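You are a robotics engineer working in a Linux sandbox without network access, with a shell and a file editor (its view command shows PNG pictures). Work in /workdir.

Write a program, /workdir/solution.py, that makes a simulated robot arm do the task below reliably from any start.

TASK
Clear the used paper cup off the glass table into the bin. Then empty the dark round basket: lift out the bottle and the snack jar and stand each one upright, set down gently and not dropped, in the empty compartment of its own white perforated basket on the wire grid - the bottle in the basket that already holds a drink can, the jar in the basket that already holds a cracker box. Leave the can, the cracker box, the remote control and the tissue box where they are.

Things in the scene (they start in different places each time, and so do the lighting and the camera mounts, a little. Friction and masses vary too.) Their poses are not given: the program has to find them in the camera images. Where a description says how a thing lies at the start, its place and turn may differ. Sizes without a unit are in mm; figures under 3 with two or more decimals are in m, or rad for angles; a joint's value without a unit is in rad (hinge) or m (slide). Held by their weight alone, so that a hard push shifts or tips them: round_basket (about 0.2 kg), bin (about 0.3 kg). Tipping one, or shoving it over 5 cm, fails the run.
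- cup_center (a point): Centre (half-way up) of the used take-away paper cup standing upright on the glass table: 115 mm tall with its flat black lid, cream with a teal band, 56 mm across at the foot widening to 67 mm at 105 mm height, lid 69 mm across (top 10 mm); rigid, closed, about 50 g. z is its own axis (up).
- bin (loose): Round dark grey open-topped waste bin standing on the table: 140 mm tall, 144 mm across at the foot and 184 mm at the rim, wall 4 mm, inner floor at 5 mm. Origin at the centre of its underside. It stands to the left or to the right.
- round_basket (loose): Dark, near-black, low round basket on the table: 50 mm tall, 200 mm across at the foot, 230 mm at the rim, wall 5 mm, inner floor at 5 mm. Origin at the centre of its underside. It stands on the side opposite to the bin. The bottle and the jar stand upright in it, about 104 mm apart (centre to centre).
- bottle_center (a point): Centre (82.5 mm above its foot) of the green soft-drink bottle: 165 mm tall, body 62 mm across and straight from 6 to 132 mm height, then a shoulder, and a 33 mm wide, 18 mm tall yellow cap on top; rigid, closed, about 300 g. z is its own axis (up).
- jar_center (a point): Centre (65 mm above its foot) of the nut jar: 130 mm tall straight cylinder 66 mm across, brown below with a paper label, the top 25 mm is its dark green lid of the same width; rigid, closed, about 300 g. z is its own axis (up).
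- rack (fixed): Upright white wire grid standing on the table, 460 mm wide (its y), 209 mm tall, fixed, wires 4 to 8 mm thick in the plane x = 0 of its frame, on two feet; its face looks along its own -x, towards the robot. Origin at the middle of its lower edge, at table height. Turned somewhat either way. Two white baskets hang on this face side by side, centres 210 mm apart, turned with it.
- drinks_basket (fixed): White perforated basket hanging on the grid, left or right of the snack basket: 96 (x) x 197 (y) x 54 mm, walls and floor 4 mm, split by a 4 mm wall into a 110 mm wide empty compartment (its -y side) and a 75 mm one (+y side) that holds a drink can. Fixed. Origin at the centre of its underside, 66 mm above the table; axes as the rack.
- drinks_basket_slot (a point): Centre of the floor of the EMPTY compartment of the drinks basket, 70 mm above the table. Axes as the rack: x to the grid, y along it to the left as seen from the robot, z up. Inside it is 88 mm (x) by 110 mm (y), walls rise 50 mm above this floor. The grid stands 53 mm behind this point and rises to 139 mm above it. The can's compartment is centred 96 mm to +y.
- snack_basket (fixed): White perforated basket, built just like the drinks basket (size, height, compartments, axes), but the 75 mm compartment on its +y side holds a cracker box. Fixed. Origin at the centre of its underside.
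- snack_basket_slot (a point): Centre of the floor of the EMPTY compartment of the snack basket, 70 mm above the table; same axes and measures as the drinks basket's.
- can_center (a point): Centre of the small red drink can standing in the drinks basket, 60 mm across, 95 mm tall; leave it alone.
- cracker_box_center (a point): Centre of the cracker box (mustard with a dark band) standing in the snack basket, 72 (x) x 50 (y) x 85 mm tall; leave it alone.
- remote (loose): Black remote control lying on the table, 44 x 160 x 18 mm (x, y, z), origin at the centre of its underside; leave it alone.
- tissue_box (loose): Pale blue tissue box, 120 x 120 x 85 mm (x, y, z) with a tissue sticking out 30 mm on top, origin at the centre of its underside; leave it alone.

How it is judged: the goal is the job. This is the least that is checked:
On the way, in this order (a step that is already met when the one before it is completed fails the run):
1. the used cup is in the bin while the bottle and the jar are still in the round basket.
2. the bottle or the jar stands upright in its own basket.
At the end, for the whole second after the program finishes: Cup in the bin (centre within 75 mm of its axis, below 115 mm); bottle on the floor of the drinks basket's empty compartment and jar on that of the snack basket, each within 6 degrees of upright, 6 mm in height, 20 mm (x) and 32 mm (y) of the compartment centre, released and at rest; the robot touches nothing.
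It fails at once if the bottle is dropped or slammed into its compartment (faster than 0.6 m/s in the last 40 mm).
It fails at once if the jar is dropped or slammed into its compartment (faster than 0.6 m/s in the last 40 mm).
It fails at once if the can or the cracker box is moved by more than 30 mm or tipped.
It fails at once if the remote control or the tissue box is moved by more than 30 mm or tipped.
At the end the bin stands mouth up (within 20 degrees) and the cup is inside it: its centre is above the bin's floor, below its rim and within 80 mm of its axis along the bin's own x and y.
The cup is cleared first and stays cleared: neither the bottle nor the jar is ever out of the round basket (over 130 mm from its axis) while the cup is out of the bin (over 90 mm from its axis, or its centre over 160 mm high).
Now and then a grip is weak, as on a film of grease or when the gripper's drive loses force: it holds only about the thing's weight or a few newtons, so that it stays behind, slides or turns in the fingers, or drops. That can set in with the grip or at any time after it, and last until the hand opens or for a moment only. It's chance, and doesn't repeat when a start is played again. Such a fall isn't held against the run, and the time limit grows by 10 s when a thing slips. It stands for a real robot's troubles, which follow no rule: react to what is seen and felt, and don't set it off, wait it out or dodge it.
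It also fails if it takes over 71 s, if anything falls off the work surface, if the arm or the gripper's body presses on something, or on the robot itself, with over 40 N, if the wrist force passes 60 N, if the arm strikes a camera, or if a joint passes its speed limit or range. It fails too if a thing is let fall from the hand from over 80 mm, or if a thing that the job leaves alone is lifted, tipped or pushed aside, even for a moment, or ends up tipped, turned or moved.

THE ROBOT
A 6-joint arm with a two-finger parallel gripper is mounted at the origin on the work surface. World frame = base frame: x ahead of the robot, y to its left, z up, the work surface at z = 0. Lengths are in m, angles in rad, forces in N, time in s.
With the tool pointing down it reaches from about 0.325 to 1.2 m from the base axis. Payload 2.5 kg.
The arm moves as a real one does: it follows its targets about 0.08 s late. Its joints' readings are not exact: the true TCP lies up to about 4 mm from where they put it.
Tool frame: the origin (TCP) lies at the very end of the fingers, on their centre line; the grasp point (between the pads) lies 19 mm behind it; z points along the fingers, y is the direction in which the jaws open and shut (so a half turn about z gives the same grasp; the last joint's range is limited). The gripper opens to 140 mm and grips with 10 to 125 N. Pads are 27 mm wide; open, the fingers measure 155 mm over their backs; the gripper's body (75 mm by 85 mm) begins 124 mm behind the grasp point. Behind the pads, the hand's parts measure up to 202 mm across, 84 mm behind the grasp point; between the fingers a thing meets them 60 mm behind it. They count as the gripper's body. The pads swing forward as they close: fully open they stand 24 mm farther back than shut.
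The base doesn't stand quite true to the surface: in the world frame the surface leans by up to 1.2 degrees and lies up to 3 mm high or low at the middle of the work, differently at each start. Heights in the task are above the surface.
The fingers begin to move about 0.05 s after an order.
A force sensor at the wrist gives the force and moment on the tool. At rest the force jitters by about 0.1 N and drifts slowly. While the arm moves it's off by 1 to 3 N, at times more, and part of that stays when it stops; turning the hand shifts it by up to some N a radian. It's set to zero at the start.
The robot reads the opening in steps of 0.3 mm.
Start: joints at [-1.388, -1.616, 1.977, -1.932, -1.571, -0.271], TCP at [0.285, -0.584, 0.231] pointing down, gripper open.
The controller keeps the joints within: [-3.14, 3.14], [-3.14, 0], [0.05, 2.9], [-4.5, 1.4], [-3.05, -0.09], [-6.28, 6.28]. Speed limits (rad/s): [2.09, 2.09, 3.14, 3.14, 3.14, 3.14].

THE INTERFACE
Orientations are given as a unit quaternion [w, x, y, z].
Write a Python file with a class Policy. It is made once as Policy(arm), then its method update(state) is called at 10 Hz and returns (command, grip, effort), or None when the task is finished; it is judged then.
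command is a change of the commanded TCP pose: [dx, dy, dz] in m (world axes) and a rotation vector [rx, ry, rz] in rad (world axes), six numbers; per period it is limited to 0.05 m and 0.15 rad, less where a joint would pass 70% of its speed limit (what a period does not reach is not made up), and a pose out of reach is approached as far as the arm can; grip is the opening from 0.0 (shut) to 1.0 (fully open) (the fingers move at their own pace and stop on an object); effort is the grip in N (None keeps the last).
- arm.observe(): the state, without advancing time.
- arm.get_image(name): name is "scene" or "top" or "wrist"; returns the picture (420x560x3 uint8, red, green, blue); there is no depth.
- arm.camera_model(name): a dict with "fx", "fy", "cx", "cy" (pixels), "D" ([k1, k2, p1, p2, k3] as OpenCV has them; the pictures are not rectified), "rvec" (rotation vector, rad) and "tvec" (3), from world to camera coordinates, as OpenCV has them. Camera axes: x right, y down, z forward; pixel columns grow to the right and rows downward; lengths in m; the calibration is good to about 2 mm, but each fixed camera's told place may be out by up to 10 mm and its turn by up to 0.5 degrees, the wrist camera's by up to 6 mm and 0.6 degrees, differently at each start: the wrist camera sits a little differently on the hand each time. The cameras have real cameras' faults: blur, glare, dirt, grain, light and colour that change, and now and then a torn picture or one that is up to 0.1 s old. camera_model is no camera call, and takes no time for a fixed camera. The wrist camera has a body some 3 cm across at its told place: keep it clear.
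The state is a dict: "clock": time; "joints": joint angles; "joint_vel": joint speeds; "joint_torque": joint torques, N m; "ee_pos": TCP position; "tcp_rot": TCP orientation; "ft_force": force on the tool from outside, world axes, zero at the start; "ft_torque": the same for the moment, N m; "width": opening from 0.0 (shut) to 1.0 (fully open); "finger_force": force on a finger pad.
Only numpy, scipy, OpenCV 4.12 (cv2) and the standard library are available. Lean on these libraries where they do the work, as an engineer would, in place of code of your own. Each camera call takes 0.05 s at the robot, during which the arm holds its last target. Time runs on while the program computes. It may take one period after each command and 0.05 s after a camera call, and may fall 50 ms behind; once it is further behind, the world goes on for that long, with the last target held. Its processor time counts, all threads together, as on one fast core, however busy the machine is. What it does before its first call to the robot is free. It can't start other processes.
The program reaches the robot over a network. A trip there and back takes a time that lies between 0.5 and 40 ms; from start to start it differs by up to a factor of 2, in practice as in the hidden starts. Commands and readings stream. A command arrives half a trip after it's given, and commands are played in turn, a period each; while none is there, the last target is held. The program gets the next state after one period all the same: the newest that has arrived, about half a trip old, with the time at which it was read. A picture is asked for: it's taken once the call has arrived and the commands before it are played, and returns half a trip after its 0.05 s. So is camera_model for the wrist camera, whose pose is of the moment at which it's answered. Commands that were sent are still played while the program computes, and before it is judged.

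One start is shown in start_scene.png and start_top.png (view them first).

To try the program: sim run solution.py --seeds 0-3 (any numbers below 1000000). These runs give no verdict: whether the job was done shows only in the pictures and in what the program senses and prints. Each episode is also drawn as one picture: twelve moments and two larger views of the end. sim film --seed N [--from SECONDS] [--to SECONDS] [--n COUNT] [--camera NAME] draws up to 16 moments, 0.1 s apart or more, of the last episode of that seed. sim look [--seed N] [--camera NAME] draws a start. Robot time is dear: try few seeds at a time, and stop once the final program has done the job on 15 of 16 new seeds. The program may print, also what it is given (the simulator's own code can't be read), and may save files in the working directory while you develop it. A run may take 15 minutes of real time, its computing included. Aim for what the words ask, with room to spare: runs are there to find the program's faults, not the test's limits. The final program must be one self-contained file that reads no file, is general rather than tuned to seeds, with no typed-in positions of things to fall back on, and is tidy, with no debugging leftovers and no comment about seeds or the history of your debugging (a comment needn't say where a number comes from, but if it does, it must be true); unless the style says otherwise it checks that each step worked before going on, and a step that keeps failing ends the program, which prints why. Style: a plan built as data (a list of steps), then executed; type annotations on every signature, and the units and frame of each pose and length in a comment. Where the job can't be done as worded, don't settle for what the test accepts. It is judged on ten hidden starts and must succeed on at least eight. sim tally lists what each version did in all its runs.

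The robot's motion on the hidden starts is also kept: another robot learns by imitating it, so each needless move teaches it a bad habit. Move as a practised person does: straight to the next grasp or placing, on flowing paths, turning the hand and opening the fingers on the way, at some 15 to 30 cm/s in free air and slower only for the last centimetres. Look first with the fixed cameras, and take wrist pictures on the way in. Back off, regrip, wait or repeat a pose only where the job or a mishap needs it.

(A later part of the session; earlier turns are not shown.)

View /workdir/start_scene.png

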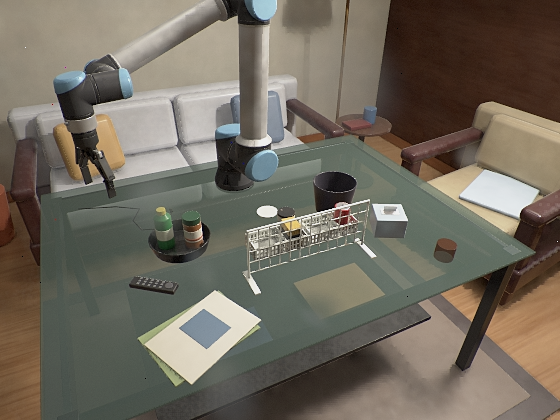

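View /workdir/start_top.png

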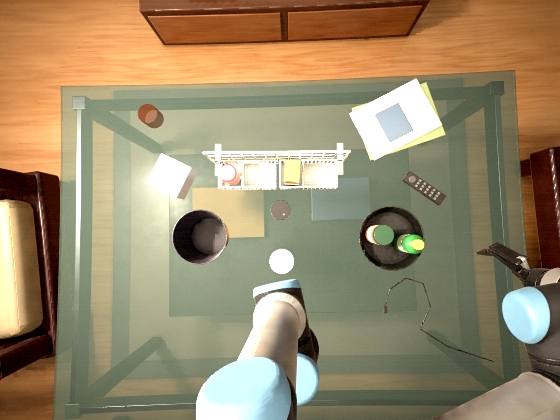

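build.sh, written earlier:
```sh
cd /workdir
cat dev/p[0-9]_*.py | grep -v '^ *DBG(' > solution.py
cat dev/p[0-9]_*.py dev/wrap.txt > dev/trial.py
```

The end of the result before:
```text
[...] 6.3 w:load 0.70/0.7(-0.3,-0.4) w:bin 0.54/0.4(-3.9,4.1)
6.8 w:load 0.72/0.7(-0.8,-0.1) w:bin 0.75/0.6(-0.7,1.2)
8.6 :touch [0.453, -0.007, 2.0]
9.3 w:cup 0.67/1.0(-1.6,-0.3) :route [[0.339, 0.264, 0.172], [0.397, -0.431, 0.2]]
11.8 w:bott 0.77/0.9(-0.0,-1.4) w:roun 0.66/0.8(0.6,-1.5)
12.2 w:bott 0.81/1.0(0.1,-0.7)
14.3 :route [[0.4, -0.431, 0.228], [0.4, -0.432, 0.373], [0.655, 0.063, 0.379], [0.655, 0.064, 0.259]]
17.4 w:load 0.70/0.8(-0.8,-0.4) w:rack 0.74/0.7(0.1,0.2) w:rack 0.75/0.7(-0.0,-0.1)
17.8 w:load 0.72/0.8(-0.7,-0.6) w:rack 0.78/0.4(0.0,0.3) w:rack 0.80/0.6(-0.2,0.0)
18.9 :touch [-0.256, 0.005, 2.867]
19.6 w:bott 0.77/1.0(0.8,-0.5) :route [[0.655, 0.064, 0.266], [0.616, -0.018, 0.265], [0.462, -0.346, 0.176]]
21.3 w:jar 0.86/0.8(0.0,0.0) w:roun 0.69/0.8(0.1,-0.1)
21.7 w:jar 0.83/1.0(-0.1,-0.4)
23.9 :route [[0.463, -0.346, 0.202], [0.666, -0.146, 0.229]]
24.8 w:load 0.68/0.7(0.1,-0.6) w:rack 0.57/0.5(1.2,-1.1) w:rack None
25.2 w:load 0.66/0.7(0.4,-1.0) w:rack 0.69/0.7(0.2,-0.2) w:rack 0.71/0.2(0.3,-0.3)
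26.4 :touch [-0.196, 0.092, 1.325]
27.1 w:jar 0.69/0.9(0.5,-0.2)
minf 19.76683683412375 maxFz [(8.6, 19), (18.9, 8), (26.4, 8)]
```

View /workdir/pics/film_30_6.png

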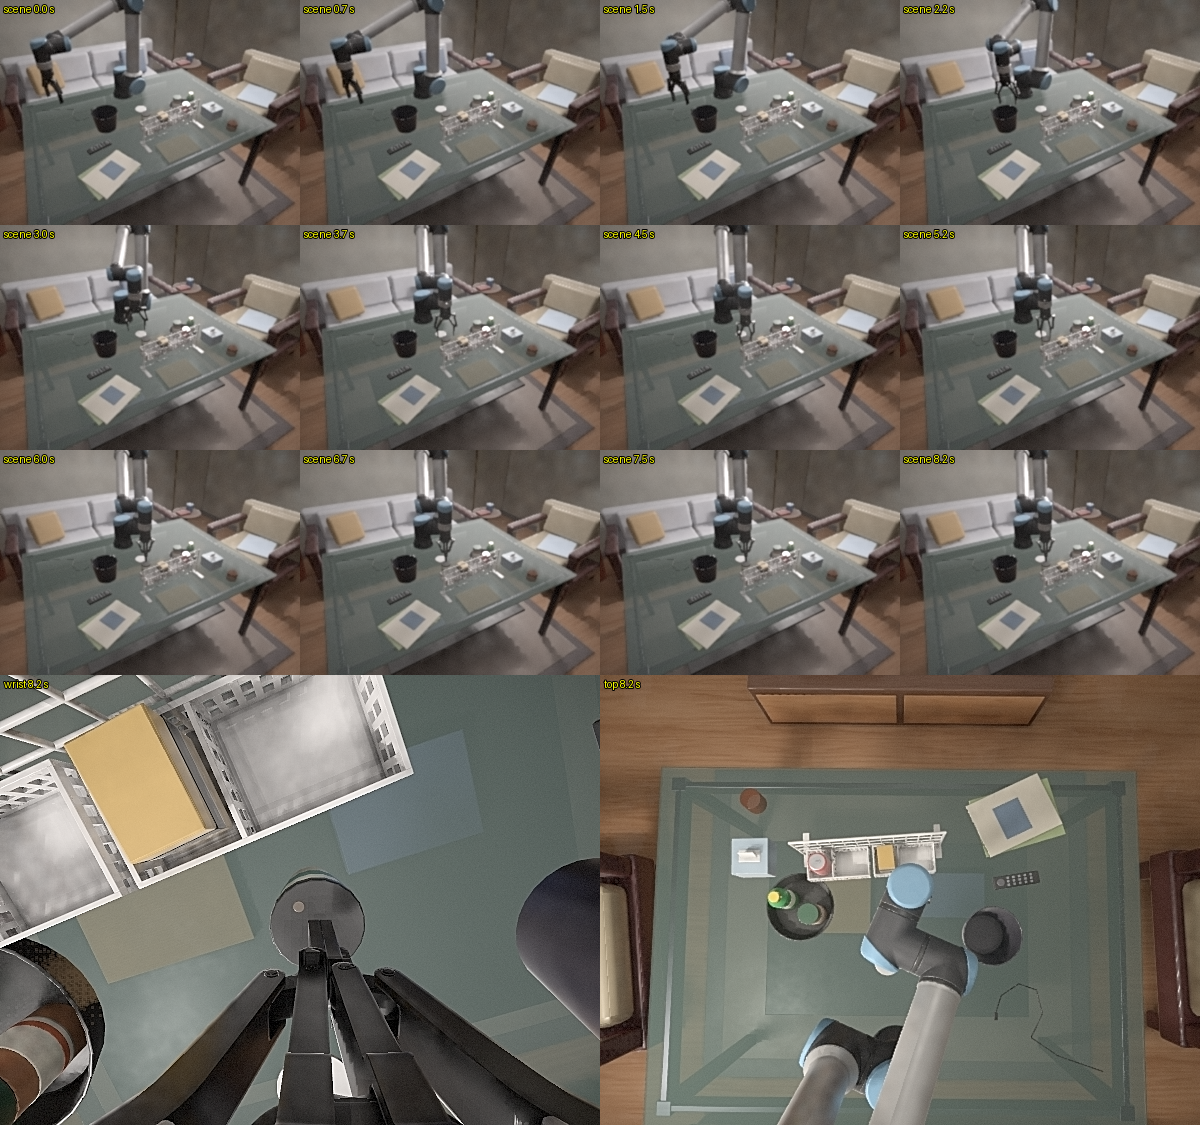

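```bash
cd /workdir; python3 - <<'E'
import sys;sys.path.insert(0,'dev');from ed import sub
sub('dev/p1_head.py',("dataclass, field","dataclass, replace"),("import least_squares","import least_squares, minimize"))
sub('dev/p3_vision.py',('''@dataclass
class Match:''','''def agreement(view: View, template: Template | None) -> float:
    """The score of `template` just where it was drawn."""
    return float(correlate(view, template, 0)[0, 0]) if template else 0.0


def climb(score: Callable[[Array], float], start: Sequence[float], steps: Sequence[float]) -> Array:
    """The best values near `start` for a `score`, tried first one of `steps` away."""
    simplex = start + np.vstack([np.zeros(len(steps)), np.diag(steps)])
    return minimize(lambda x: -score(x), start, method="Nelder-Mead",
                    options={"initial_simplex": simplex, "maxfev": 70}).x


@dataclass
class Match:'''))
s=open('dev/p4_world.py').read()
s=s.replace('''        step, cells = 0.004, 58  # m; a drawing serves for a tile of that many cells each way
''','''        step = 0.004  # m
''').replace('''            camera, scores = self.from_table(view), np.zeros_like(total)
''','''            camera, scores = self.from_table(view), np.zeros_like(total)
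            cells = 29 if view.camera == "wrist" else 58  # one drawing serves for such a tile
''').replace('''options: Iterable[Thing]) -> None:
        """Take the best-supported of `options`, all of one shape, as that thing."""
        scored = [(self.evidence(views, thing, 0.016), thing) for thing in options]
        score, thing = max(scored, key=lambda pair: pair[0])
        DBG(None, thing.shape.name, sorted([round(s, 2) for s, _ in scored])[::-1])
        if score < GOOD_MATCH:
            raise StepFailed(f"the {thing.shape.name} is not to be seen")
        self.things[thing.shape] = thing
''','''shape: Shape, options: Iterable[Thing],
               least: float = GOOD_MATCH) -> None:
        """Take the option with the most evidence, and at `least` that much, as the thing."""
        scored = [(self.evidence(views, thing, 0.016), thing) for thing in options]
        score, thing = max(scored, key=lambda pair: pair[0], default=(0.0, None))
        DBG(None, shape.name, sorted([round(s, 2) for s, _ in scored])[::-1])
        if score < least:
            raise StepFailed(f"the {shape.name} is not to be seen")
        self.things[shape] = thing
''').replace('''            if not options:
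                raise StepFailed(f"the {model.shape.name} is not to be seen")
            self.choose(views, options[:3])''','''            self.choose(views, model.shape, options[:3])''').replace("self.choose(views, self.rack_c","self.choose(views, RACK, self.rack_c")
s=s.replace('''    def centre(self) -> Array:''','''    def foot(self) -> Array:
        """Its own origin (m, table frame)."""
        return np.r_[self.place[:2], self.level]

    def centre(self) -> Array:''').replace("make_pose([*self.place[:2], self.level], self.place[2]","make_pose(self.foot(), self.place[2]")
s=s.replace('''@dataclass
class Sighting:''','''def fallen(shape: Shape, x: float, y: float, yaw: float, pitch: float) -> Thing:
    """The thing whose centre is over x, y (m, table frame) and whose lower end is on the table."""
    back = shape.height / 2 * np.sin(pitch)
    level = shape.radius * np.sin(pitch) + shape.height * max(0.0, -np.cos(pitch))
    return Thing(shape, np.array([x - back * np.cos(yaw), y - back * np.sin(yaw), yaw]), level, pitch)


@dataclass
class Sighting:''')
s=s.replace('''    def stock(self)''','''    def slot(self, shape: Shape) -> Array:
        """Where the foot of the bottle or of the jar belongs (m, table frame)."""
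        return self.in_rack(SLOT, self.drinks_side if shape is BOTTLE else -self.drinks_side)

    def is_home(self, shape: Shape) -> bool:
        """Whether the cup, the bottle or the jar is known to be where it belongs."""
        thing = self.things.get(shape)
        if thing is None:
            return False
        if shape is CUP:
            return bool(np.hypot(*(thing.centre() - self.things[BIN].foot())[:2]) < 0.06)
        x, y, z = (thing.foot() - self.slot(shape)) @ self.things[RACK].pose()[:3, :3]
        return bool(thing.pitch == 0 and abs(x) < 0.018 and abs(y) < 0.030 and abs(z) < 0.005)

    def stock(self)''')
s=s.rstrip()+'''

    def find_stray(self, views: Sequence[View], shape: Shape, xs: Sequence[float],
                   ys: Sequence[float], least: float) -> None:
        """Find a thing that got away, standing or lying, in an area (m, table frame)."""
        self.things.pop(shape, None)
        others = [t for t in self.everything() if t.shape not in (RACK, BIN, BASKET)]
        models = [Thing(shape, np.zeros(3))] + [
            fallen(shape, 0, 0, yaw, np.pi / 2) for yaw in np.radians(np.arange(-180, 180, 20))]
        found = [pair for model in models for pair in self.candidates(views, model, xs, ys, 3)
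                 if all(np.hypot(*(pair[1].centre() - t.centre())[:2]) > 0.055 for t in others)]
        options = [thing for _, thing in sorted(found, key=lambda pair: -pair[0])[:8]]
        options += [Thing(shape, np.r_[self.slot(s)[:2], 0], SLOT[2]) for s in (BOTTLE, JAR)]
        self.choose(views, shape, options, least)
        thing = self.things[shape]
        if thing.pitch:  # it may lean on something
            clear = [v for v in views if self.evidence([v], thing, 0.016) > GOOD_MATCH / 2]
            best = climb(lambda x: sum(agreement(v, self.template(v, fallen(shape, *x))) for v in clear),
                         [*thing.centre()[:2], thing.place[2], thing.pitch], [0.005, 0.005, 0.15, -0.15])
            self.things[shape] = fallen(shape, *best)
        else:
            for view in views:
                self.sight(view, thing, 0.016)
            self.adjust()
        DBG(None, 'stray', np.r_[self.things[shape].place, self.things[shape].pitch])


'''
open('dev/p4_world.py','w').write(s)
sub('dev/p5_motion.py',("0.27, 0.15, 0.012 ","0.27, 0.15, 0.014 "),
('''        elif shape is CRACKERS:''','''        elif shape is BASKET:  # only its wall
            rows += [(*(thing.place[:2] + 0.106 * np.array([np.cos(a), np.sin(a)])), 0.011,
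                      shape.height) for a in np.linspace(0, 2 * np.pi, 36, endpoint=False)]
        elif shape is CRACKERS:'''),
("one at most","two at most"),
('''    vias = [np.r_[(start + share * (goal - start) + side * across)[:2], ceiling + rise]
            for share, side, rise in product((0, 0.2, 0.4, 0.6, 0.75, 0.9, 1),
                                             np.arange(-5, 6) * 0.025, (0, 0.03, 0.06, 0.1))]
    vias.sort(key=lambda via: np.linalg.norm(via - start) + np.linalg.norm(goal - via))
    for way in [[], *([via] for via in vias)]:
        stops = np.array([start, *way, goal])
        if np.all(room(np.linspace(stops[:-1], stops[1:], 20).reshape(-1, 3)) >= needed):
            return way
''','''    shares = [(0,), (0.2,), (0.4,), (0.6,), (0.75,), (0.9,), (1,), (0.2, 0.8), (0, 0.85)]
    ways = [[np.r_[(start + share * (goal - start) + side * across)[:2], ceiling + rise]
             for share in along]
            for along, side, rise in product(shares, np.arange(-5, 6) * 0.025, (0, 0.03, 0.06, 0.1))]
    ways.sort(key=lambda way: np.linalg.norm(np.diff([start, *way, goal], axis=0), axis=1).sum()
              + 0.01 * len(way))
    for way in [[], *ways]:
        stops = np.array([start, *way, goal])
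        if np.all(room(np.linspace(stops[:-1], stops[1:], 20).reshape(-1, 3)) >= needed):
            return way
'''),
('''    body = block((-0.040, 0.095), (-0.045, 0.045), (-0.245, -0.205), FINGER)  # with the camera
    palm = block((-0.040, 0.040), (-0.045, 0.045), (-0.205, -0.143), FINGER)
    points = np.vstack([s.corners for s in (*hand_solids(opening), palm, body)])
    return float(gaps(transform(tool_pose(hand), points), obstacles).min())
''','''    body = block((-0.045, 0.045), (-0.045, 0.045), (-0.330, -0.143), FINGER)
    camera = block((0.060, 0.097), (-0.030, 0.010), (-0.245, -0.205), FINGER)
    points = np.vstack([((s.corners + s.corners[:, None]) / 2)[np.triu_indices(8)]
                        for s in (*hand_solids(opening), body, camera)])
    return float(gaps(transform(tool_pose(hand), points), obstacles).min())


def within_reach(hand: Array) -> bool:
    """Whether the wrist, some 0.39 m behind the TCP, stays well away from the base axis."""
    return bool(np.hypot(*transform(tool_pose(hand), [0, 0, -0.39])[:2]) > 0.33)
'''),
('''    def advance(self''','''    def level_off(self) -> None:
        """Stop rising at once, while the motion sideways runs out."""
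        self.trail.extend([np.r_[hand[:2], self.sent[2], hand[3:]] for hand in self.trail])
        self.lead = self.trail[-1]

    def advance(self'''))
E
cat > dev/p6_policy.py <<'E'
# ------------------------------------------------------------------------------------------ policy

EFFORT = 20.0  # N: several times what the weights need, and it lets a pressed thing slide
FIRM_EFFORT = 60.0  # N, for a lying thing, which would turn in the fingers
BUMP = 15.0  # N of sudden wrist force that stops a move
TOUCH = 4.0  # N of support that shows a thing is down
HOVER = 0.045  # m above a top or a rim, from where the hand goes straight down
CARRY = 0.168  # m, table frame: height of a carried thing's foot
OVERHEAD = 0.28  # m, table frame: a height above everything
SLANT = np.pi / 4  # rad: the hand's pitch at which a lying thing can be turned upright
TRIES = 4  # failures allowed for each thing


def state_pose(state: dict[str, Any]) -> Array:
    """The pose, tool to world, in a state."""
    pose = make_pose(state["ee_pos"])
    pose[:3, :3] = Rotation.from_quat(state["tcp_rot"], scalar_first=True).as_matrix()
    return pose


@dataclass(frozen=True)
class Load:
    """A thing in the hand. It can only slide along the pads, or turn about the jaw axis."""
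    shape: Shape
    x: float  # m, tool frame: the point of its axis that is at its grip height
    z: float  # m, likewise
    tilt: float = 0.0  # rad: the thing's pitch less the hand's

    def pose(self) -> Array:
        """Own to tool frame."""
        return (np.diag([1.0, -1.0, -1.0, 1.0]) @ make_pose([self.x, 0, -self.z], 0, self.tilt)
                @ make_pose([0, 0, -self.shape.grip_height]))

    def solids(self) -> list[Solid]:
        """Its parts, tool frame."""
        return moved(self.shape.solids, self.pose())


def planned_load(shape: Shape, tilt: float = 0.0) -> Load:
    """The hold to aim for; shallower on a lying thing, to keep the fingertips off the table."""
    return Load(shape, 0.0, -(0.014 if tilt else GRASP_DEPTH) - pad_setback(2 * shape.radius), tilt)


class Policy:
    """Executes PLAN. Its actions are generators that yield one command per period."""

    def __init__(self, arm: Any) -> None:
        self.arm = arm
        self.state: dict[str, Any] = arm.observe()
        self.models = {camera: arm.camera_model(camera) for camera in CAMERAS}
        tool = state_pose(self.state)
        self.wrist_mount = told_pose(self.models["wrist"]) @ tool  # pose, tool to camera
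        self.parked = np.r_[tool[:3, 3], np.arctan2(tool[1, 0], tool[0, 0]), 0.0]  # a hand
        self.motion = Motion(self.parked)
        self.world = World()
        self.opening, self.effort = FULL_OPENING, EFFORT  # m and N, as ordered
        self.load: Load | None = None
        self.source: Thing | None = None  # the load as it last rested
        self.held_width = 0.0  # m between the pads when they took hold
        self.committed = False  # setting the load down: a weak grip is no reason to break off
        self.finished: set[Shape] = set()  # things whose steps are done
        self.forces: deque[Array] = deque(maxlen=6)  # N, world: the latest wrist readings
        self.program = self.execute(PLAN)

    def update(self, state: dict[str, Any]) -> Command | None:
        """The next command, or None when the plan is over."""
        self.state = state
        self.forces.append(np.asarray(state["ft_force"]))
        return next(self.program, None)

    def execute(self, plan: Sequence[Step]) -> Action:
        """Do each step. After a failure, do REMEDY for that thing and begin its steps again."""
        todo, failures = deque(plan), Counter()
        while todo:
            step = todo.popleft()
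            if step.shape in self.finished:
                continue
            try:
                yield from step.action(self, step.shape)
            except StepFailed as reason:
                title = step.title.format(step.shape.name)
                print(f"{self.state['clock']:.1f} s: could not {title}: {reason}")
                failures[step.shape] += 1
                if failures[step.shape] > TRIES:
                    print(f"giving up: the steps for the {step.shape.name} keep failing")
                    return
                remedy = [replace(s, shape=step.shape) for s in REMEDY if step.shape is not RACK]
                todo = deque([*remedy, *plan])
        yield from self.settle()
        print(f"{self.state['clock']:.1f} s: done")

    # Sensing

    def look(self, camera: str = "wrist", frames: int = 1) -> View:
        """Take a picture, or the mean of several."""
        before = self.arm.observe()
        pictures = [self.arm.get_image(camera) for _ in range(frames)]
        after = self.arm.observe()
        tool, model = state_pose(before), self.models[camera]
        twist = displacement(tool, state_pose(after)) / max(after["clock"] - before["clock"], 0.05)
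        told = self.wrist_mount @ np.linalg.inv(tool) if camera == "wrist" else told_pose(model)
        return make_view(camera, pictures, model, told, tool, before["width"] * FULL_OPENING, twist)

    def glance(self, *shapes: Shape) -> list[bool]:
        """Refine the load and the places of things from a wrist picture; which were seen."""
        view = self.look()
        if self.load:
            self.check_load(view)
        carried = self.load.solids() if self.load else []
        seen = [self.world.sight(view, self.world.things[shape], 0.03, carried) for shape in shapes]
        if any(seen):
            self.world.adjust()
        return seen

    def check_load(self, view: View) -> None:
        """See whether the load has slid or turned in the fingers, and if so how far."""
        camera, old = self.world.from_tool(view), self.load
        covers = moved(hand_solids(view.opening), camera)

        def template(values: Sequence[float]) -> Template | None:
            return draw(view, moved(Load(old.shape, *values).solids(), camera), covers)

        def score(values: Sequence[float]) -> float:
            return agreement(view, template(values))

        found = match(view, template([old.x, old.z, old.tilt]), 6)
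        DBG(view, 'load', found)
        if found and found.score > GOOD_MATCH and np.hypot(*found.shift) < 2.5:
            return
        guesses = product([old.x], old.z + np.arange(0, 0.061, 0.005),
                          old.tilt + np.radians(np.arange(-20, 21, 10)))
        best = climb(score, max(guesses, key=score), [0.003, 0.004, 0.08])
        DBG(view, 'refit', np.r_[best, score(best)])
        if score(best) > max(GOOD_MATCH, score([old.x, old.z, old.tilt]) + 0.05):
            self.load = Load(old.shape, *best)

    def width(self) -> float:
        """The fingers' opening as read (m)."""
        return self.state["width"] * FULL_OPENING

    def grips_well(self) -> bool:
        """Whether the pads press with most of the ordered effort."""
        return self.state["finger_force"] > 0.6 * self.effort

    def push(self) -> Array:
        """How far the wrist force has just risen above its recent level (N, world)."""
        return self.forces[-1] - np.median(list(self.forces)[:3], axis=0)

    # Choosing hands

    def obstacles(self, skip: Shape | None) -> Array:
        """The posts around all things but `skip`."""
        return posts(thing for thing in self.world.everything() if thing.shape is not skip)

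    def hand_for(self, load: Load, thing: Thing, rise: float = 0.0) -> Array:
        """The hand that holds `load` so that it is `rise` (m) above `thing`, and turned like it."""
        turn = [thing.place[2], thing.pitch - load.tilt]
        offset = transform(tool_pose(np.r_[0, 0, 0, turn]), load.pose()[:3, 3])
        return np.r_[transform(self.world.table(), thing.foot() + [0, 0, rise]) - offset, turn]

    def room(self, load: Load, thing: Thing, obstacles: Array) -> float:
        """The room (m) that the opened hand has among `obstacles` at `thing`, held as `load`."""
        hand = self.hand_for(load, thing)
        hand[:3] = transform(np.linalg.inv(self.world.table()), hand[:3])
        return hand_room(hand, 2 * load.shape.radius + 0.036, obstacles)

    def free_spots(self, shape: Shape, gap: float) -> list[Array]:
        """Bare table before the rack with `gap` (m) around it, nearest first (m, table frame)."""
        spots = transform(self.world.things[RACK].pose(), list(product(
            np.arange(-0.32, -0.15, 0.02), np.arange(-GRID_Y, GRID_Y + 0.01, 0.02), [0.0])))
        basket = self.world.things[BASKET].foot()
        spots = spots[(gaps(spots, self.obstacles(shape)).min(axis=1) > gap)
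                      & (np.linalg.norm(spots - basket, axis=1) > BASKET.radius)
                      & (np.linalg.norm(spots, axis=1) > 0.40)]
        return sorted(spots, key=lambda spot: np.hypot(*(spot - self.motion.lead[:3])[:2]))

    # Moving

    def tick(self) -> Action:
        """Let one period pass, and make sure that the load is still held."""
        yield self.motion.command(), self.opening / FULL_OPENING, self.effort
        if self.load and self.width() < self.held_width - 0.008:
            self.motion.halt(self.motion.sent)
            raise StepFailed(f"the {self.load.shape.name} is slipping out of the fingers")
        if self.load and not self.committed and not self.grips_well():
            self.motion.level_off()
            raise StepFailed("the grip has gone weak")

    def stop(self) -> None:
        """Stay where the TCP now is, which takes the pressure off a contact."""
        self.motion.halt(np.r_[self.state["ee_pos"], self.motion.sent[3:]])

    def glide(self, goal: Array, speed: float, short: float = 0.0) -> Action:
        """Lead the hand to `goal` at `speed` (m/s), or to within `short` (s) of it."""
        left = np.inf
        while left > short + 1e-6:
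            left = self.motion.advance(goal, speed)
            yield from self.tick()
            if np.linalg.norm(self.push()) > BUMP:
                self.stop()
                self.forces.clear()
                raise StepFailed("the hand ran into something")

    def rise_to(self, height: float) -> Action:
        """Lead the TCP straight up to `height` (m, table frame), if it is lower."""
        lead = self.motion.lead
        goal = np.r_[lead[:2], transform(self.world.table(), [*lead[:2], height])[2], lead[3:]]
        if goal[2] > lead[2]:
            yield from self.glide(goal, 0.8 * TRAVEL)

    def settle(self) -> Action:
        """Let the commands catch up with the lead."""
        while not self.motion.at_rest():
            yield from self.tick()

    def work_fingers(self, opening: float) -> Action:
        """Order an opening (m) and wait until the fingers are there or have stopped."""
        self.opening = opening
        yield from self.tick()
        for _ in range(8):
            before = self.width()
            yield from self.tick()
            if abs(self.width() - opening) < 0.003 or abs(self.width() - before) < 0.001:
                break
            if self.width() > opening and self.grips_well():
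                break
        self.forces = deque([self.forces[-1]], maxlen=self.forces.maxlen)

    def travel(self, goal: Array, short: float = 0.0, skip: Shape | None = None) -> Action:
        """Lead the hand around all things but `skip` to within `short` (s) of `goal`."""
        table, start = self.world.table(), self.motion.lead
        discs = [(max(self.opening, self.width()) / 2 + 0.01, 0.005), (0.09, 0.07)]
        if self.load:
            discs.append((self.load.shape.radius, -self.load.pose()[2, 3]))
        way = route(*transform(np.linalg.inv(table), [start[:3], goal[:3]]), discs,
                    self.obstacles(skip))
        stops = np.array([start[:3], *(transform(table, via) for via in way), goal[:3]])
        lengths = np.cumsum(np.linalg.norm(np.diff(stops, axis=0), axis=1)) + 1e-9
        DBG(None, 'route', stops)
        for stop, length in zip(stops[1:-1], lengths):
            turn = start[3:] + (goal[3:] - start[3:]) * length / lengths[-1]
            yield from self.glide(np.r_[stop, turn], TRAVEL)
        yield from self.glide(goal, TRAVEL, short)

    # Handling

    def approach(self, load: Load, thing: Thing, hover: float, also: Shape) -> Action:
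        """Come in at `hover` (m) above the grasp, and aim with two wrist pictures on the way."""
        shape = thing.shape
        self.opening = 2 * shape.radius + 0.036
        yield from self.travel(self.hand_for(load, thing, hover), 0.1, shape)
        seen = self.glance(shape, also)[0]
        yield from self.glide(self.hand_for(load, thing, hover), TRAVEL)
        yield from self.glide(self.hand_for(load, thing, 0.075), APPROACH)
        if not self.glance(shape)[0] and not seen:
            self.motion.halt(self.motion.sent)
            raise StepFailed(f"the {shape.name} is not where it was seen")
        yield from self.glide(self.hand_for(load, thing, 0.015), APPROACH)

    def take(self, load: Load, thing: Thing, height: float) -> Action:
        """Close on `thing` and lift its foot to `height` (m, table frame)."""
        yield from self.glide(self.hand_for(load, thing), APPROACH / 2)
        for _ in range(3):  # the fingers set off as the hand comes to rest
            yield from self.tick()
        self.effort = FIRM_EFFORT if thing.pitch else EFFORT
        yield from self.work_fingers(0.0)
        if abs(self.width() - 2 * thing.shape.radius) > 0.007:
            raise StepFailed(f"the fingers closed to {self.width() * 1000:.0f} mm")
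        self.load, self.source = load, self.world.things.pop(thing.shape)
        self.held_width, self.committed = self.width(), False
        yield from self.glide(self.hand_for(load, thing, 0.02), APPROACH)
        yield from self.glide(self.hand_for(load, thing, max(height - thing.level, 0.12)), TRAVEL)

    def lower(self, target: Thing) -> Action:
        """Bring the load down as `target` until the floor bears it, and open the fingers."""
        self.committed = True
        for rise, speed in ((0.06, TRAVEL), (0.02, APPROACH), (0.006, APPROACH / 2)):
            goal = self.hand_for(self.load, target, rise)
            if self.motion.lead[2] > goal[2] + speed * PERIOD:
                yield from self.glide(goal, speed)
        # A weak grip passes on no push, so the descent also ends a little below the floor.
        deepest = self.hand_for(self.load, target, -0.012)
        while self.push()[2] < TOUCH and self.state["ee_pos"][2] > deepest[2] + 0.001:
            self.motion.advance(deepest, CREEP)
            yield from self.tick()
        DBG(None, 'touch', (self.state["ee_pos"] - self.hand_for(self.load, target)[:3]) * 1000)
        self.stop()
        self.load, self.world.things[target.shape] = None, target
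        yield from self.work_fingers(2 * target.shape.radius + 0.022)

    def deliver(self, into: Shape, foot: Callable[[], Array], rim: float, yaw: float) -> Action:
        """Stand the load at `foot` (m, table frame) inside `into`, whose `rim` (m) it must clear."""
        shape = self.load.shape

        def target() -> Thing:
            return Thing(shape, np.r_[foot()[:2], yaw], foot()[2])

        hover = rim + HOVER - foot()[2]
        yield from self.travel(self.hand_for(self.load, target(), hover), 0.2)
        self.committed = True
        self.glance(into)
        yield from self.glide(self.hand_for(self.load, target(), hover), TRAVEL)
        yield from self.glide(self.hand_for(self.load, target(), hover - 0.03), APPROACH)
        self.glance(into)
        yield from self.lower(target())
        yield from self.rise_to(max(foot()[2] + shape.height, rim) + MARGIN)
        if not (self.glance(shape)[0] and self.world.is_home(shape)):
            raise StepFailed(f"the {shape.name} does not stand where it was put")
        self.finished.add(shape)

    # Steps of the plan

    def survey(self, shape: Shape) -> Action:
        """Find everything with the fixed cameras, and the wrist camera's seat on the hand."""
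        self.world.survey([self.look("top", 3), self.look("scene", 2)])
        self.world.sight_pads(self.look())
        self.world.adjust()
        self.finished.add(shape)
        yield from ()

    def pick(self, shape: Shape) -> Action:
        """Grasp a standing thing from above, at a yaw with room that needs little turning."""
        thing, load, obstacles = self.world.things[shape], planned_load(shape), self.obstacles(shape)
        now, then = self.motion.lead[3], self.world.things[RACK].place[2]

        def cost(yaw: float) -> float:
            room = self.room(load, replace(thing, place=np.r_[thing.place[:2], yaw]), obstacles)
            return (yaw - now) ** 2 + 2 * (yaw - then) ** 2 + 300 * max(0.0, 0.025 - room)

        thing.place[2] = now
        if np.linalg.norm(self.hand_for(load, thing) - self.motion.lead) > 0.025:  # else a regrip
            top = max(thing.level + shape.height, BIN.height)
            yield from self.rise_to(min(top + MARGIN, self.world.things[BIN].shape.height + MARGIN))
            thing.place[2] = min(then + np.radians(np.arange(-90, 91, 10)), key=cost)
            hover = top + HOVER - 0.01 - (thing.level + shape.grip_height + load.z)
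            yield from self.approach(load, thing, hover, RACK if shape is CUP else BASKET)
        yield from self.take(load, thing, CARRY)

    def put_in_bin(self, _: Shape) -> Action:
        """Stand the load on the bin's floor."""
        yield from self.deliver(BIN, lambda: self.world.things[BIN].foot() + [0, 0, FLOOR],
                                BIN.height, self.motion.lead[3])

    def put_in_slot(self, shape: Shape) -> Action:
        """Stand the load in the empty compartment of its own basket, the jaws along the grid."""
        yield from self.deliver(RACK, lambda: self.world.slot(shape), WALL_TOP,
                                self.world.things[RACK].place[2])

    # Steps after a mishap

    def let_go(self, shape: Shape) -> Action:
        """Set down whatever is still held, at the nearest safe place, and open the fingers."""
        load, self.load = self.load, None
        if load and self.width() < self.held_width - 0.008:
            yield from self.work_fingers(0.0)  # they may yet catch a narrower part
        if not load or self.width() < 0.02:
            yield from self.work_fingers(max(self.width(), 2 * shape.radius + 0.022))
            return
        self.load, self.held_width, self.committed = load, self.width(), True
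        self.glance()
        lead = self.motion.lead
        spot = min([self.source.foot(), *self.free_spots(shape, 0.06)[:1]],
                   key=lambda foot: np.hypot(*(foot - lead[:3])[:2]))
        target = Thing(shape, np.r_[spot[:2], lead[3]], spot[2])
        if self.source.pitch:
            target = replace(self.source)
        rise = lead[2] - self.hand_for(self.load, target)[2]
        if np.linalg.norm(self.hand_for(self.load, target, rise) - lead) > 0.025:
            yield from self.rise_to(lead[2] - rise - target.level + WALL_TOP + MARGIN)
            rise = self.motion.lead[2] - self.hand_for(self.load, target)[2]
            yield from self.travel(self.hand_for(self.load, target, rise))
        if rise > 0.09:
            yield from self.glide(self.hand_for(self.load, target, 0.065), TRAVEL)
            self.glance()
        yield from self.lower(target)

    def find(self, shape: Shape) -> Action:
        """Find the thing again: where it should be, else round about, else on the whole table."""
        world = self.world
        if shape in world.things and self.glance(shape)[0]:
            if world.is_home(shape):
                yield from self.rise_to(world.things[shape].level + BOTTLE.height + MARGIN)
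        else:
            yield from self.rise_to(OVERHEAD)
            self.opening = FULL_OPENING
            yield from self.glide(self.motion.lead * [1, 1, 1, 1, 0], TRAVEL)
            yield from self.settle()
            x, y = self.motion.lead[:2]
            try:
                world.find_stray([self.look(camera, 2) for camera in CAMERAS], shape,
                                 (x - 0.23, x + 0.23), (y - 0.23, y + 0.23), 0.8)
            except StepFailed:  # the arm may hide it
                yield from self.travel(np.r_[self.parked[:2], OVERHEAD, self.parked[3:]])
                yield from self.settle()
                world.find_stray([self.look("top", 3), self.look("scene", 2)], shape, WORK_X,
                                 WORK_Y, 0.55)
        if world.is_home(shape):
            self.finished.add(shape)

    def stand_up(self, shape: Shape) -> Action:
        """Take a lying thing at a slant and stand it on the table.

        If the slanted hand has no room or reach there, first lay the thing down where it has.
        """
        obstacles = self.obstacles(shape)

        def suits(load: Load, thing: Thing, room: float) -> bool:
            return within_reach(self.hand_for(load, thing)) and self.room(load, thing, obstacles) > room

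        while self.world.things[shape].pitch:
            thing = self.world.things[shape]
            thing.place[2] = wrap(thing.place[2])
            slanted, plumb = planned_load(shape, thing.pitch - SLANT), planned_load(shape, thing.pitch)
            load = slanted if suits(slanted, thing, 0.005) else plumb
            if not suits(load, thing, -0.008):
                raise StepFailed(f"the {shape.name} lies where the hand cannot get at it")
            pitch = 0.0 if load is slanted else np.pi / 2
            yaws = sorted(np.radians(np.arange(-180, 180, 30)), key=lambda a: abs(a - thing.place[2]))
            targets = (fallen(shape, x, y, yaw, pitch)
                       for x, y, _ in self.free_spots(shape, 0.11 if pitch else 0.08) for yaw in yaws)
            target = next((t for t in targets if suits(planned_load(shape, SLANT), t, 0.025)), None)
            if target is None:
                raise StepFailed(f"there is no room to set the {shape.name} down")
            yield from self.rise_to(OVERHEAD)
            yield from self.approach(load, thing, OVERHEAD - thing.level, BASKET)
            yield from self.take(load, thing, OVERHEAD)
            yield from self.glide(self.hand_for(self.load, target, OVERHEAD - 0.03), TRAVEL)
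            self.glance()
            yield from self.glide(self.hand_for(self.load, target, 0.065), TRAVEL)
            yield from self.lower(target)
            yield from self.rise_to(target.level + shape.height + HOVER)
            yield from self.glide(self.motion.lead * [1, 1, 1, 1, 0], TRAVEL)
            if not self.glance(shape)[0]:
                raise StepFailed(f"the {shape.name} did not stay as it was set down")


@dataclass(frozen=True)
class Step:
    """One line of the plan: an action of the policy and the thing it is done to."""
    title: str  # {} stands for the thing's name
    action: Callable[[Policy, Shape], Action]
    shape: Shape | None = None


PLAN = [
    Step("find the {} and the things before it", Policy.survey, RACK),
    Step("pick up the {}", Policy.pick, CUP),
    Step("put the {} in the bin", Policy.put_in_bin, CUP),
    Step("pick up the {}", Policy.pick, BOTTLE),
    Step("stand the {} beside the can", Policy.put_in_slot, BOTTLE),
    Step("pick up the {}", Policy.pick, JAR),
    Step("stand the {} beside the cracker box", Policy.put_in_slot, JAR),
]

REMEDY = [
    Step("let go of the {}", Policy.let_go),
    Step("find the {} again", Policy.find),
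    Step("stand the {} up", Policy.stand_up),
]
E
python3 - <<'E'
import sys;sys.path.insert(0,'/workdir/dev');from ed import sub
sub('/workdir/dev/p6_policy.py',
("yield from self.rise_to(min(top + MARGIN, self.world.things[BIN].shape.height + MARGIN))\n","if np.hypot(*(self.motion.lead[:2] - thing.place[:2])) < 0.1:  # after a mishap\n                yield from self.rise_to(top + MARGIN)\n"),
('''        if shape in world.things and self.glance(shape)[0]:
''','''        expected = world.things.get(shape) or self.source
        world.things[shape] = replace(expected)
        if not expected.pitch and self.glance(shape)[0]:
'''))
sub('/workdir/dev/wrap.txt',("if r is None and not any('jar' in x[1] for x in _L[-1:]) and","if r is None and JAR not in self.finished and"))
E
```

```bash
cd /workdir; python3 - <<'E'
import sys;sys.path.insert(0,'/workdir/dev');from ed import sub
sub('dev/p6_policy.py',
('''                self.stop()
                self.forces.clear()
''','''                self.stop()
                yield from self.work_fingers(self.opening)
'''))
sub('dev/p4_world.py',('''        self.things.pop(shape, None)
        others = [t for t in self.everything() if t.shape not in (RACK, BIN, BASKET)]''','''        others = [t for t in self.everything() if t.shape not in (shape, RACK, BIN, BASKET)]'''))
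sub('dev/wrap.txt',
('''        try: r=super().update(s)
''','''        F=self.F; name=self.load.shape.name if self.load else None
        f=F.get(name)
        if f and f[0] in('drop','weak'):
            self.t0.setdefault(name,s['clock'])
            if s['clock']-self.t0[name]>f[1]:
                self.inj=[f[0],3 if f[0]=='drop' else 99]; del F[name]; DBG(None,'INJ '+f[0][0],s['ee_pos'])
        if self.inj and self.inj[0]=='weak':
            if self.load: s=dict(s,finger_force=4.0)
            else: self.inj=None
        try:
            r=super().update(s)
            if self.inj and self.inj[0]=='drop' and r:
                r=(r[0],.6 if self.inj[1]>1 else r[1],r[2]); self.inj[1]-=1
                if self.inj[1]==0: self.inj=None
'''),
("        self.log=[];","        self.F=eval(open('dev/fault.txt').read()); self.t0={}; self.inj=None\n        self.log=[];"),
("    def update(self,s):",'''    def take(self,load,thing,height):
        f=self.F.get(thing.shape.name)
        if f and f[0]=='off':
            del self.F[thing.shape.name]
            real=Load(load.shape,f[1],load.z+f[2],f[3])
            g=super().take(real,thing,height)
            yield from g
            self.load=load
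        else: yield from super().take(load,thing,height)
    def update(self,s):'''))
E
sh dev/build.sh; echo "{'cup':('weak',0.15),'bottle':('off',0,.022,.2),'jar':('weak',1.5)}" > dev/fault.txt; sim run dev/trial.py --seeds 7; python3 dev/show.py $(ls -t data/run_*|head -1) 0 0
echo "{'bottle':('drop',1.6),'cup':('drop',1.0)}" > dev/fault.txt; sim run dev/trial.py --seeds 8;  python3 dev/show.py $(ls -t data/run_*|head -1) 0 0
```

```text
seed 7: ran (30.3 s, 0.6 s of it while the program computed)
  peaks (forces smoothed over 0.04 s; joint_speed as a share of its limit): {'wrist_N': 12.96, 'joint_speed': 0.33}
  printed:
    5.0 s: could not pick up the cup: the grip has gone weak
    28.8 s: done
    data/run_16355657.pkl
seed 7 drawn, picture: /workdir/pics/film_31_7.png
1 run
3.0 w:cup 0.46/0.8(-2.9,0.3) w:rack 0.48/0.3(-1.2,-1.1) w:rack 0.50/0.2(-3.8,-0.4)
3.5 w:cup 0.65/1.0(0.3,0.1)
5.0 :INJ w [0.547, -0.006, 0.082] w:load 0.69/0.7(-0.2,0.1)
6.3 :touch [-0.123, -0.06, 0.029]
6.5 w:cup 0.69/1.0(-0.3,-0.8)
8.0 :route [[0.548, -0.007, 0.243], [0.429, 0.32, 0.261]]
9.1 w:load 0.68/0.7(-0.3,0.4) w:bin 0.75/0.5(-0.4,2.0)
9.5 w:load 0.71/0.7(-0.3,0.2) w:bin 0.73/0.6(-0.0,0.3)
11.0 :touch [-0.075, -0.038, 2.916]
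11.7 w:cup 0.61/1.0(-0.9,0.7) :route [[0.428, 0.321, 0.173], [0.401, -0.383, 0.205]]
14.2 w:bott 0.80/0.9(0.5,0.1) w:roun 0.62/0.8(0.8,0.4)
14.7 w:bott 0.77/1.0(1.4,-0.2)
16.7 :route [[0.401, -0.385, 0.282], [0.639, 0.018, 0.316], [0.666, 0.063, 0.261]]
18.6 w:load 0.11/0.8(0.5,0.4) w:refit [-0.003, 0.006, 0.199, 0.754] w:rack 0.73/0.9(-0.9,-0.3) w:rack 0.68/0.8(-1.7,-0.6)
19.3 w:load 0.76/0.8(-0.2,-0.1) w:rack 0.69/0.5(-0.2,-0.4) w:rack 0.70/0.6(-1.4,-0.7)
20.8 :touch [0.536, -0.097, -3.353]
21.4 w:bott 0.72/1.0(1.1,-1.2) :route [[0.669, 0.064, 0.269], [0.594, -0.088, 0.268], [0.481, -0.316, 0.176]]
23.1 w:jar 0.77/0.8(0.6,1.1) w:roun 0.63/0.8(1.1,0.0)
23.4 w:jar 0.68/1.0(0.3,-0.6)
25.5 :route [[0.48, -0.316, 0.234], [0.639, -0.144, 0.233]]
26.2 w:load 0.59/0.7(-1.0,-0.4) w:rack 0.63/0.6(0.2,0.1) w:rack None
26.3 :INJ w [0.573, -0.215, 0.233]
26.6 w:load 0.50/0.7(-0.3,-1.7) w:rack 0.72/0.6(-0.8,-0.2) w:rack 0.73/0.2(-1.1,-0.1)
27.7 :touch [-0.329, 0.16, 2.575]
28.4 w:jar 0.56/0.9(0.6,-0.6)
0.00 [ 0.285 -0.584  0.231] 0.2310 [0. 0. 0.] w140.0 f0.0 cpu1477 0
seed 8: ran (29.08 s, 3.49 s of it while the program computed)
  peaks (forces smoothed over 0.04 s; joint_speed as a share of its limit): {'wrist_N': 18.58, 'joint_speed': 0.3}
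  printed:
    5.5 s: could not put the cup in the bin: the grip has gone weak
    5.9 s: could not let go of the cup: the cup is slipping out of the fingers
    20.9 s: could not stand the bottle beside the can: the grip has gone weak
    21.2 s: could not let go of the bottle: the bottle is slipping out of the fingers
    22.0 s: could not stand the bottle up: the bottle lies where the hand cannot get at it
    23.4 s: could not stand the bottle up: the bottle lies where the hand cannot get at it
    24.7 s: could not stand the bottle up: the bottle lies where the hand cannot get at it
    giving up: the steps for the bottle keep failing
    data/run_16471518.pkl
seed 8 drawn, picture: /workdir/pics/film_32_8.png
1 run
2.6 w:cup 0.53/0.8(-0.5,1.9) w:rack 0.56/0.3(-1.0,1.2) w:rack 0.60/0.2(-1.4,1.7)
3.0 w:cup 0.61/1.0(-1.1,0.3)
5.0 :route [[0.455, -0.069, 0.242], [0.35, -0.373, 0.259]]
5.4 :INJ d [0.444, -0.103, 0.241]
5.5 w:load 0.65/0.8(0.6,-0.8)
6.6 w:cup None
7.3 :cup [1.49, 0.9, 0.5, 0.48, 0.38, 0.32, 0.19, 0.15, 0.09, 0.0] t:cup 0.78/0.6(-0.7,-1.1) s:cup 0.49/0.2(2.1,0.6) w:cup 0.68/1.0(-2.2,-0.4) :stray [0.426, -0.156, 0.0, 0.0] :route [[0.412, -0.194, 0.281], [0.426, -0.156, 0.176]]
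8.8 w:cup 0.74/1.0(0.2,0.2) w:rack 0.62/0.5(0.9,-0.7) w:rack 0.60/0.3(-0.5,-0.0)
9.2 w:cup 0.75/1.0(-0.3,0.3)
11.2 :route [[0.425, -0.156, 0.242], [0.349, -0.373, 0.259]]
11.9 w:load 0.71/0.7(0.4,0.8) w:bin 0.62/0.6(0.2,0.4)
12.4 w:load 0.69/0.7(0.6,0.7) w:bin 0.62/0.6(1.5,-0.3)
14.0 :touch [0.138, -0.302, 0.444]
14.7 w:cup 0.58/1.0(0.7,0.2) :route [[0.349, -0.375, 0.171], [0.55, 0.319, 0.205]]
17.4 w:bott 0.66/1.0(-1.1,1.8) w:roun 0.53/0.8(-0.7,2.3)
17.8 w:bott 0.76/1.0(0.6,1.0)
19.9 :route [[0.547, 0.32, 0.262], [0.536, 0.035, 0.323], [0.59, 0.011, 0.26]]
20.8 :INJ d [0.541, 0.158, 0.296]
20.9 w:load 0.56/0.9(0.5,-2.0) :route [[0.537, 0.061, 0.306], [0.471, 0.073, 0.306]]
21.8 w:bott 0.23/1.0(6.9,-7.0)
22.0 :bottl [1.47, 1.06, 1.01, 0.95, 0.68, 0.63, 0.39, 0.35, 0.14, 0.0] :stray [0.35, 0.065, -2.813, 1.572]
23.4 :bottl [1.46, 1.07, 1.0, 0.92, 0.72, 0.67, 0.63, 0.35, 0.14, 0.0] :stray [0.352, 0.066, -2.815, 1.587]
24.7 :bottl [1.45, 1.16, 0.91, 0.68, 0.63, 0.6, 0.35, 0.34, 0.15, 0.0] :stray [0.352, 0.066, -2.828, 1.591]
0.00 [ 0.285 -0.584  0.231] 0.2309 [0. 0. 0.] w140.0 f0.0 cpu1700 0
```

View /workdir/pics/film_32_8.png

```bash
cd /workdir; cat > dev/fk.py <<'E'
import numpy as np
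from scipy.optimize import least_squares
d=[.1807,0,0,.17415,.11985,.11655];a=[0,-.6127,-.57155,0,0,0];al=[np.pi/2,0,0,np.pi/2,-np.pi/2,0]
def fk(q,all=False):
    T=np.diag([-1.,-1,1,1]);L=[]
    for i in range(6):
        c,s,ca,sa=np.cos(q[i]),np.sin(q[i]),np.cos(al[i]),np.sin(al[i])
        T=T@np.array([[c,-s*ca,s*sa,a[i]*c],[s,c*ca,-c*sa,a[i]*s],[0,sa,ca,d[i]],[0,0,0,1]]);L.append(T)
    return L if all else T
q0=np.array([-1.388,-1.616,1.977,-1.932,-1.571,-.271]);T=fk(q0);print(T.round(3))
tool=T[2,3]-.231
def Rh(y,p):
    cy,sy,cp,sp=np.cos(y),np.sin(y),np.cos(p),np.sin(p);return np.array([[cy*cp,-sy,cy*sp],[sy*cp,cy,sy*sp],[-sp,0,cp]])@np.diag([1,-1,-1])
Roff=T[:3,:3].T@Rh(-1.117,0)
def ik(p,y,pi):
    R=Rh(y,pi)
    def f(q):
        T=fk(q);return np.r_[T[:3,3]+T[:3,2]*tool-p,(T[:3,:3]@Roff-R).ravel()]
    r=least_squares(f,[-.3,-1.6,2.2,-2.1,-1.57,-.3-y]);return r.x,r.cost
for x,y,p in [(.24,0,0),(.28,0,0),(.325,0,0),(.5,np.pi,.785),(.55,np.pi,.785),(.6,np.pi,.785),(.35,0,.785),(.35,1.57,.785),(.35,-1.57,.785),(.4,2,.785),(.4,-2,.785)]:
  for z in(.02,.35):
    q,c=ik(np.array([x,0,z]),y,p);L=fk(q,1);print(x,z,y,p,q.round(2),'%.0e'%c,[np.r_[np.hypot(*t[:2,3]),t[2,3]].round(2) for t in L[2:5]])
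E
python3 dev/fk.py
```

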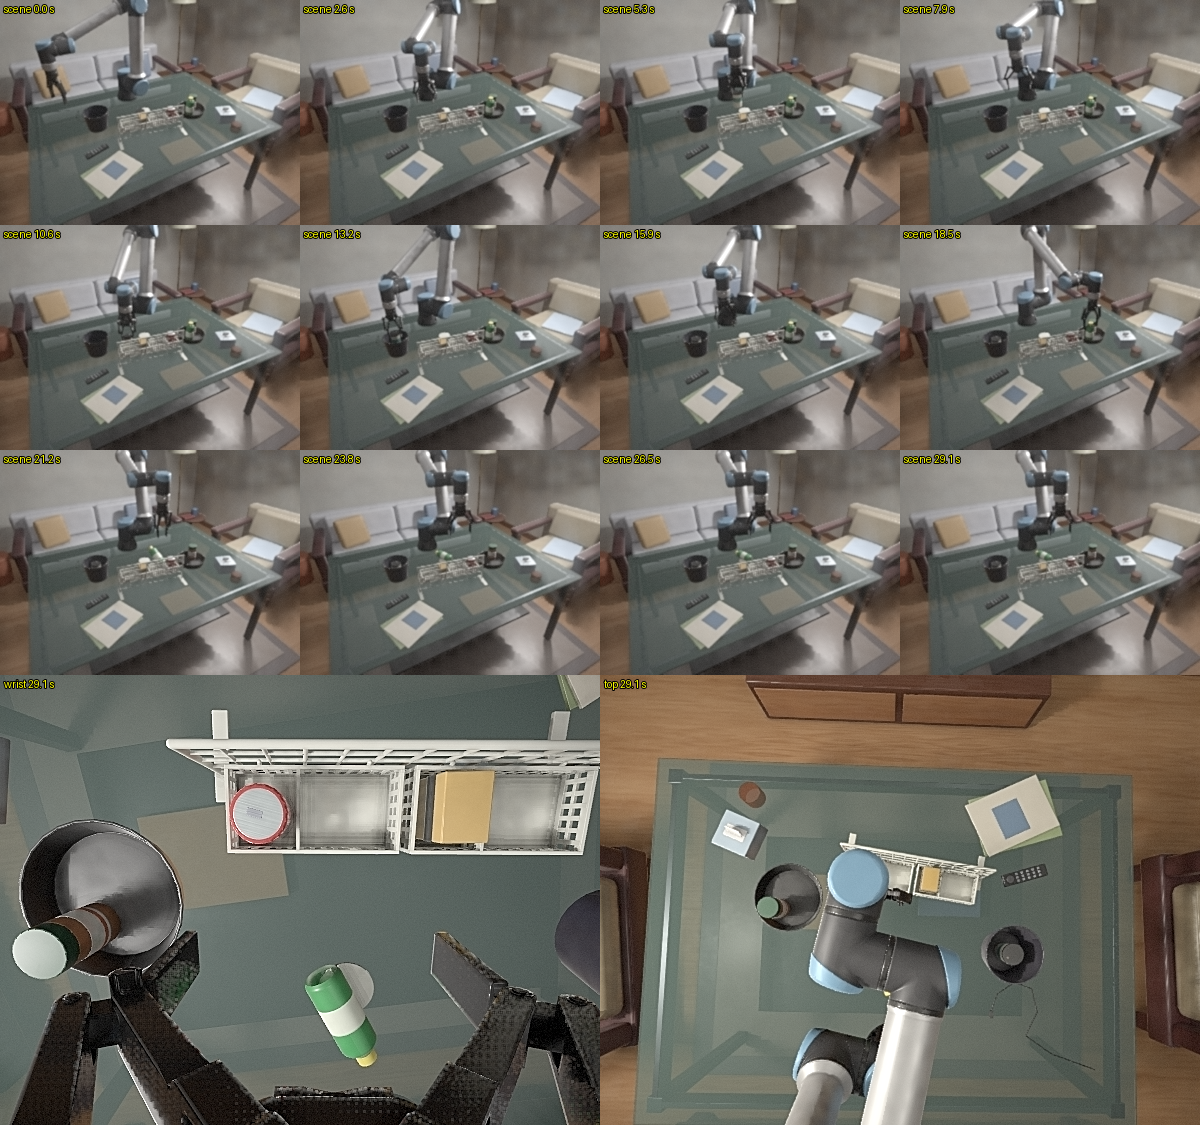

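```text
[[-0.899 -0.438 -0.     0.285]
 [-0.438  0.899 -0.    -0.585]
 [ 0.    -0.    -1.     0.474]
 [ 0.     0.     0.     1.   ]]
0.24 0.02 0 0 [-0.81 -2.55  2.8  -1.82 -1.57 -0.81] 1e-17 [array([0.05, 0.38]), array([0.18, 0.38]), array([0.24, 0.38])]
0.24 0.35 0 0 [-0.81 -2.52  2.21 -1.26 -1.57 -0.81] 1e-20 [array([0.05, 0.71]), array([0.18, 0.71]), array([0.24, 0.71])]
0.28 0.02 0 0 [-0.67 -2.31  2.77 -2.03 -1.57 -0.67] 5e-24 [array([0.1 , 0.38]), array([0.2 , 0.38]), array([0.28, 0.38])]
0.28 0.35 0 0 [-0.67 -2.42  2.2  -1.35 -1.57 -0.67] 6e-23 [array([0.1 , 0.71]), array([0.2 , 0.71]), array([0.28, 0.71])]
0.325 0.02 0 0 [-0.57 -2.11  2.72 -2.18 -1.57 -0.57] 9e-17 [array([0.15, 0.38]), array([0.23, 0.38]), array([0.32, 0.38])]
0.325 0.35 0 0 [-0.57 -2.31  2.18 -1.44 -1.57 -0.57] 6e-27 [array([0.15, 0.71]), array([0.23, 0.71]), array([0.32, 0.71])]
0.5 0.02 3.141592653589793 0.785 [-0.79 -1.29  3.03 -3.92 -1.05 -3.76] 2e-16 [array([0.08, 0.21]), array([0.19, 0.21]), array([0.25, 0.27])]
0.5 0.35 3.141592653589793 0.785 [-0.79 -2.52  2.52 -2.19 -1.05 -3.76] 3e-26 [array([0.08, 0.54]), array([0.19, 0.54]), array([0.25, 0.6 ])]
0.55 0.02 3.141592653589793 0.785 [-0.63 -1.3   2.9  -3.86 -1.14 -3.62] 3e-28 [array([0.15, 0.2 ]), array([0.23, 0.2 ]), array([0.3 , 0.27])]
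0.55 0.35 3.141592653589793 0.785 [-0.63 -2.32  2.5  -2.43 -1.14 -3.62] 4e-27 [array([0.15, 0.53]), array([0.23, 0.53]), array([0.3, 0.6])]
0.6 0.02 3.141592653589793 0.785 [-0.53 -1.28  2.79 -3.8  -1.21 -3.53] 2e-20 [array([0.21, 0.2 ]), array([0.27, 0.2 ]), array([0.35, 0.27])]
0.6 0.35 3.141592653589793 0.785 [-0.53 -2.16  2.45 -2.57 -1.21 -3.53] 9e-30 [array([0.21, 0.53]), array([0.27, 0.53]), array([0.35, 0.6 ])]
0.35 0.02 0 0.785 [-0.29 -1.39  2.23 -1.65 -1.78 -0.21] 3e-18 [array([0.49, 0.36]), array([0.52, 0.36]), array([0.6 , 0.27])]
0.35 0.35 0 0.785 [-0.29 -1.69  1.86 -0.99 -1.78 -0.21] 5e-17 [array([0.49, 0.69]), array([0.52, 0.69]), array([0.6, 0.6])]
0.35 0.02 1.57 0.785 [ 0.21 -1.59  2.63 -2.4  -2.33 -1.27] 8e-23 [array([0.28, 0.3 ]), array([0.33, 0.3 ]), array([0.43, 0.27])]
0.35 0.35 1.57 0.785 [ 0.21 -2.05  2.22 -1.53 -2.33 -1.27] 8e-22 [array([0.28, 0.63]), array([0.33, 0.63]), array([0.43, 0.6 ])]
0.35 0.02 -1.57 0.785 [-1.04 -1.67  2.54 -1.73 -1.21  0.39] 9e-32 [array([0.31, 0.35]), array([0.35, 0.35]), array([0.43, 0.27])]
0.35 0.35 -1.57 0.785 [-1.04 -2.02  2.1  -0.95 -1.21  0.39] 2e-30 [array([0.31, 0.68]), array([0.35, 0.68]), array([0.43, 0.6 ])]
0.4 0.02 2 0.785 [ 0.18 -1.5   2.77 -3.08 -2.33 -1.91] 9e-18 [array([0.21, 0.25]), array([0.28, 0.25]), array([0.37, 0.27])]
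0.4 0.35 2 0.785 [ 0.18 -2.17  2.37 -2.   -2.33 -1.91] 5e-21 [array([0.21, 0.58]), array([0.28, 0.58]), array([0.37, 0.6 ])]
0.4 0.02 -2 0.785 [-1.15 -1.8   2.67 -1.86 -1.01  0.68] 4e-25 [array([0.23, 0.34]), array([0.29, 0.34]), array([0.37, 0.27])]
0.4 0.35 -2 0.785 [-1.15 -2.16  2.19 -1.02 -1.01  0.68] 1e-23 [array([0.23, 0.67]), array([0.29, 0.67]), array([0.37, 0.6 ])]
```

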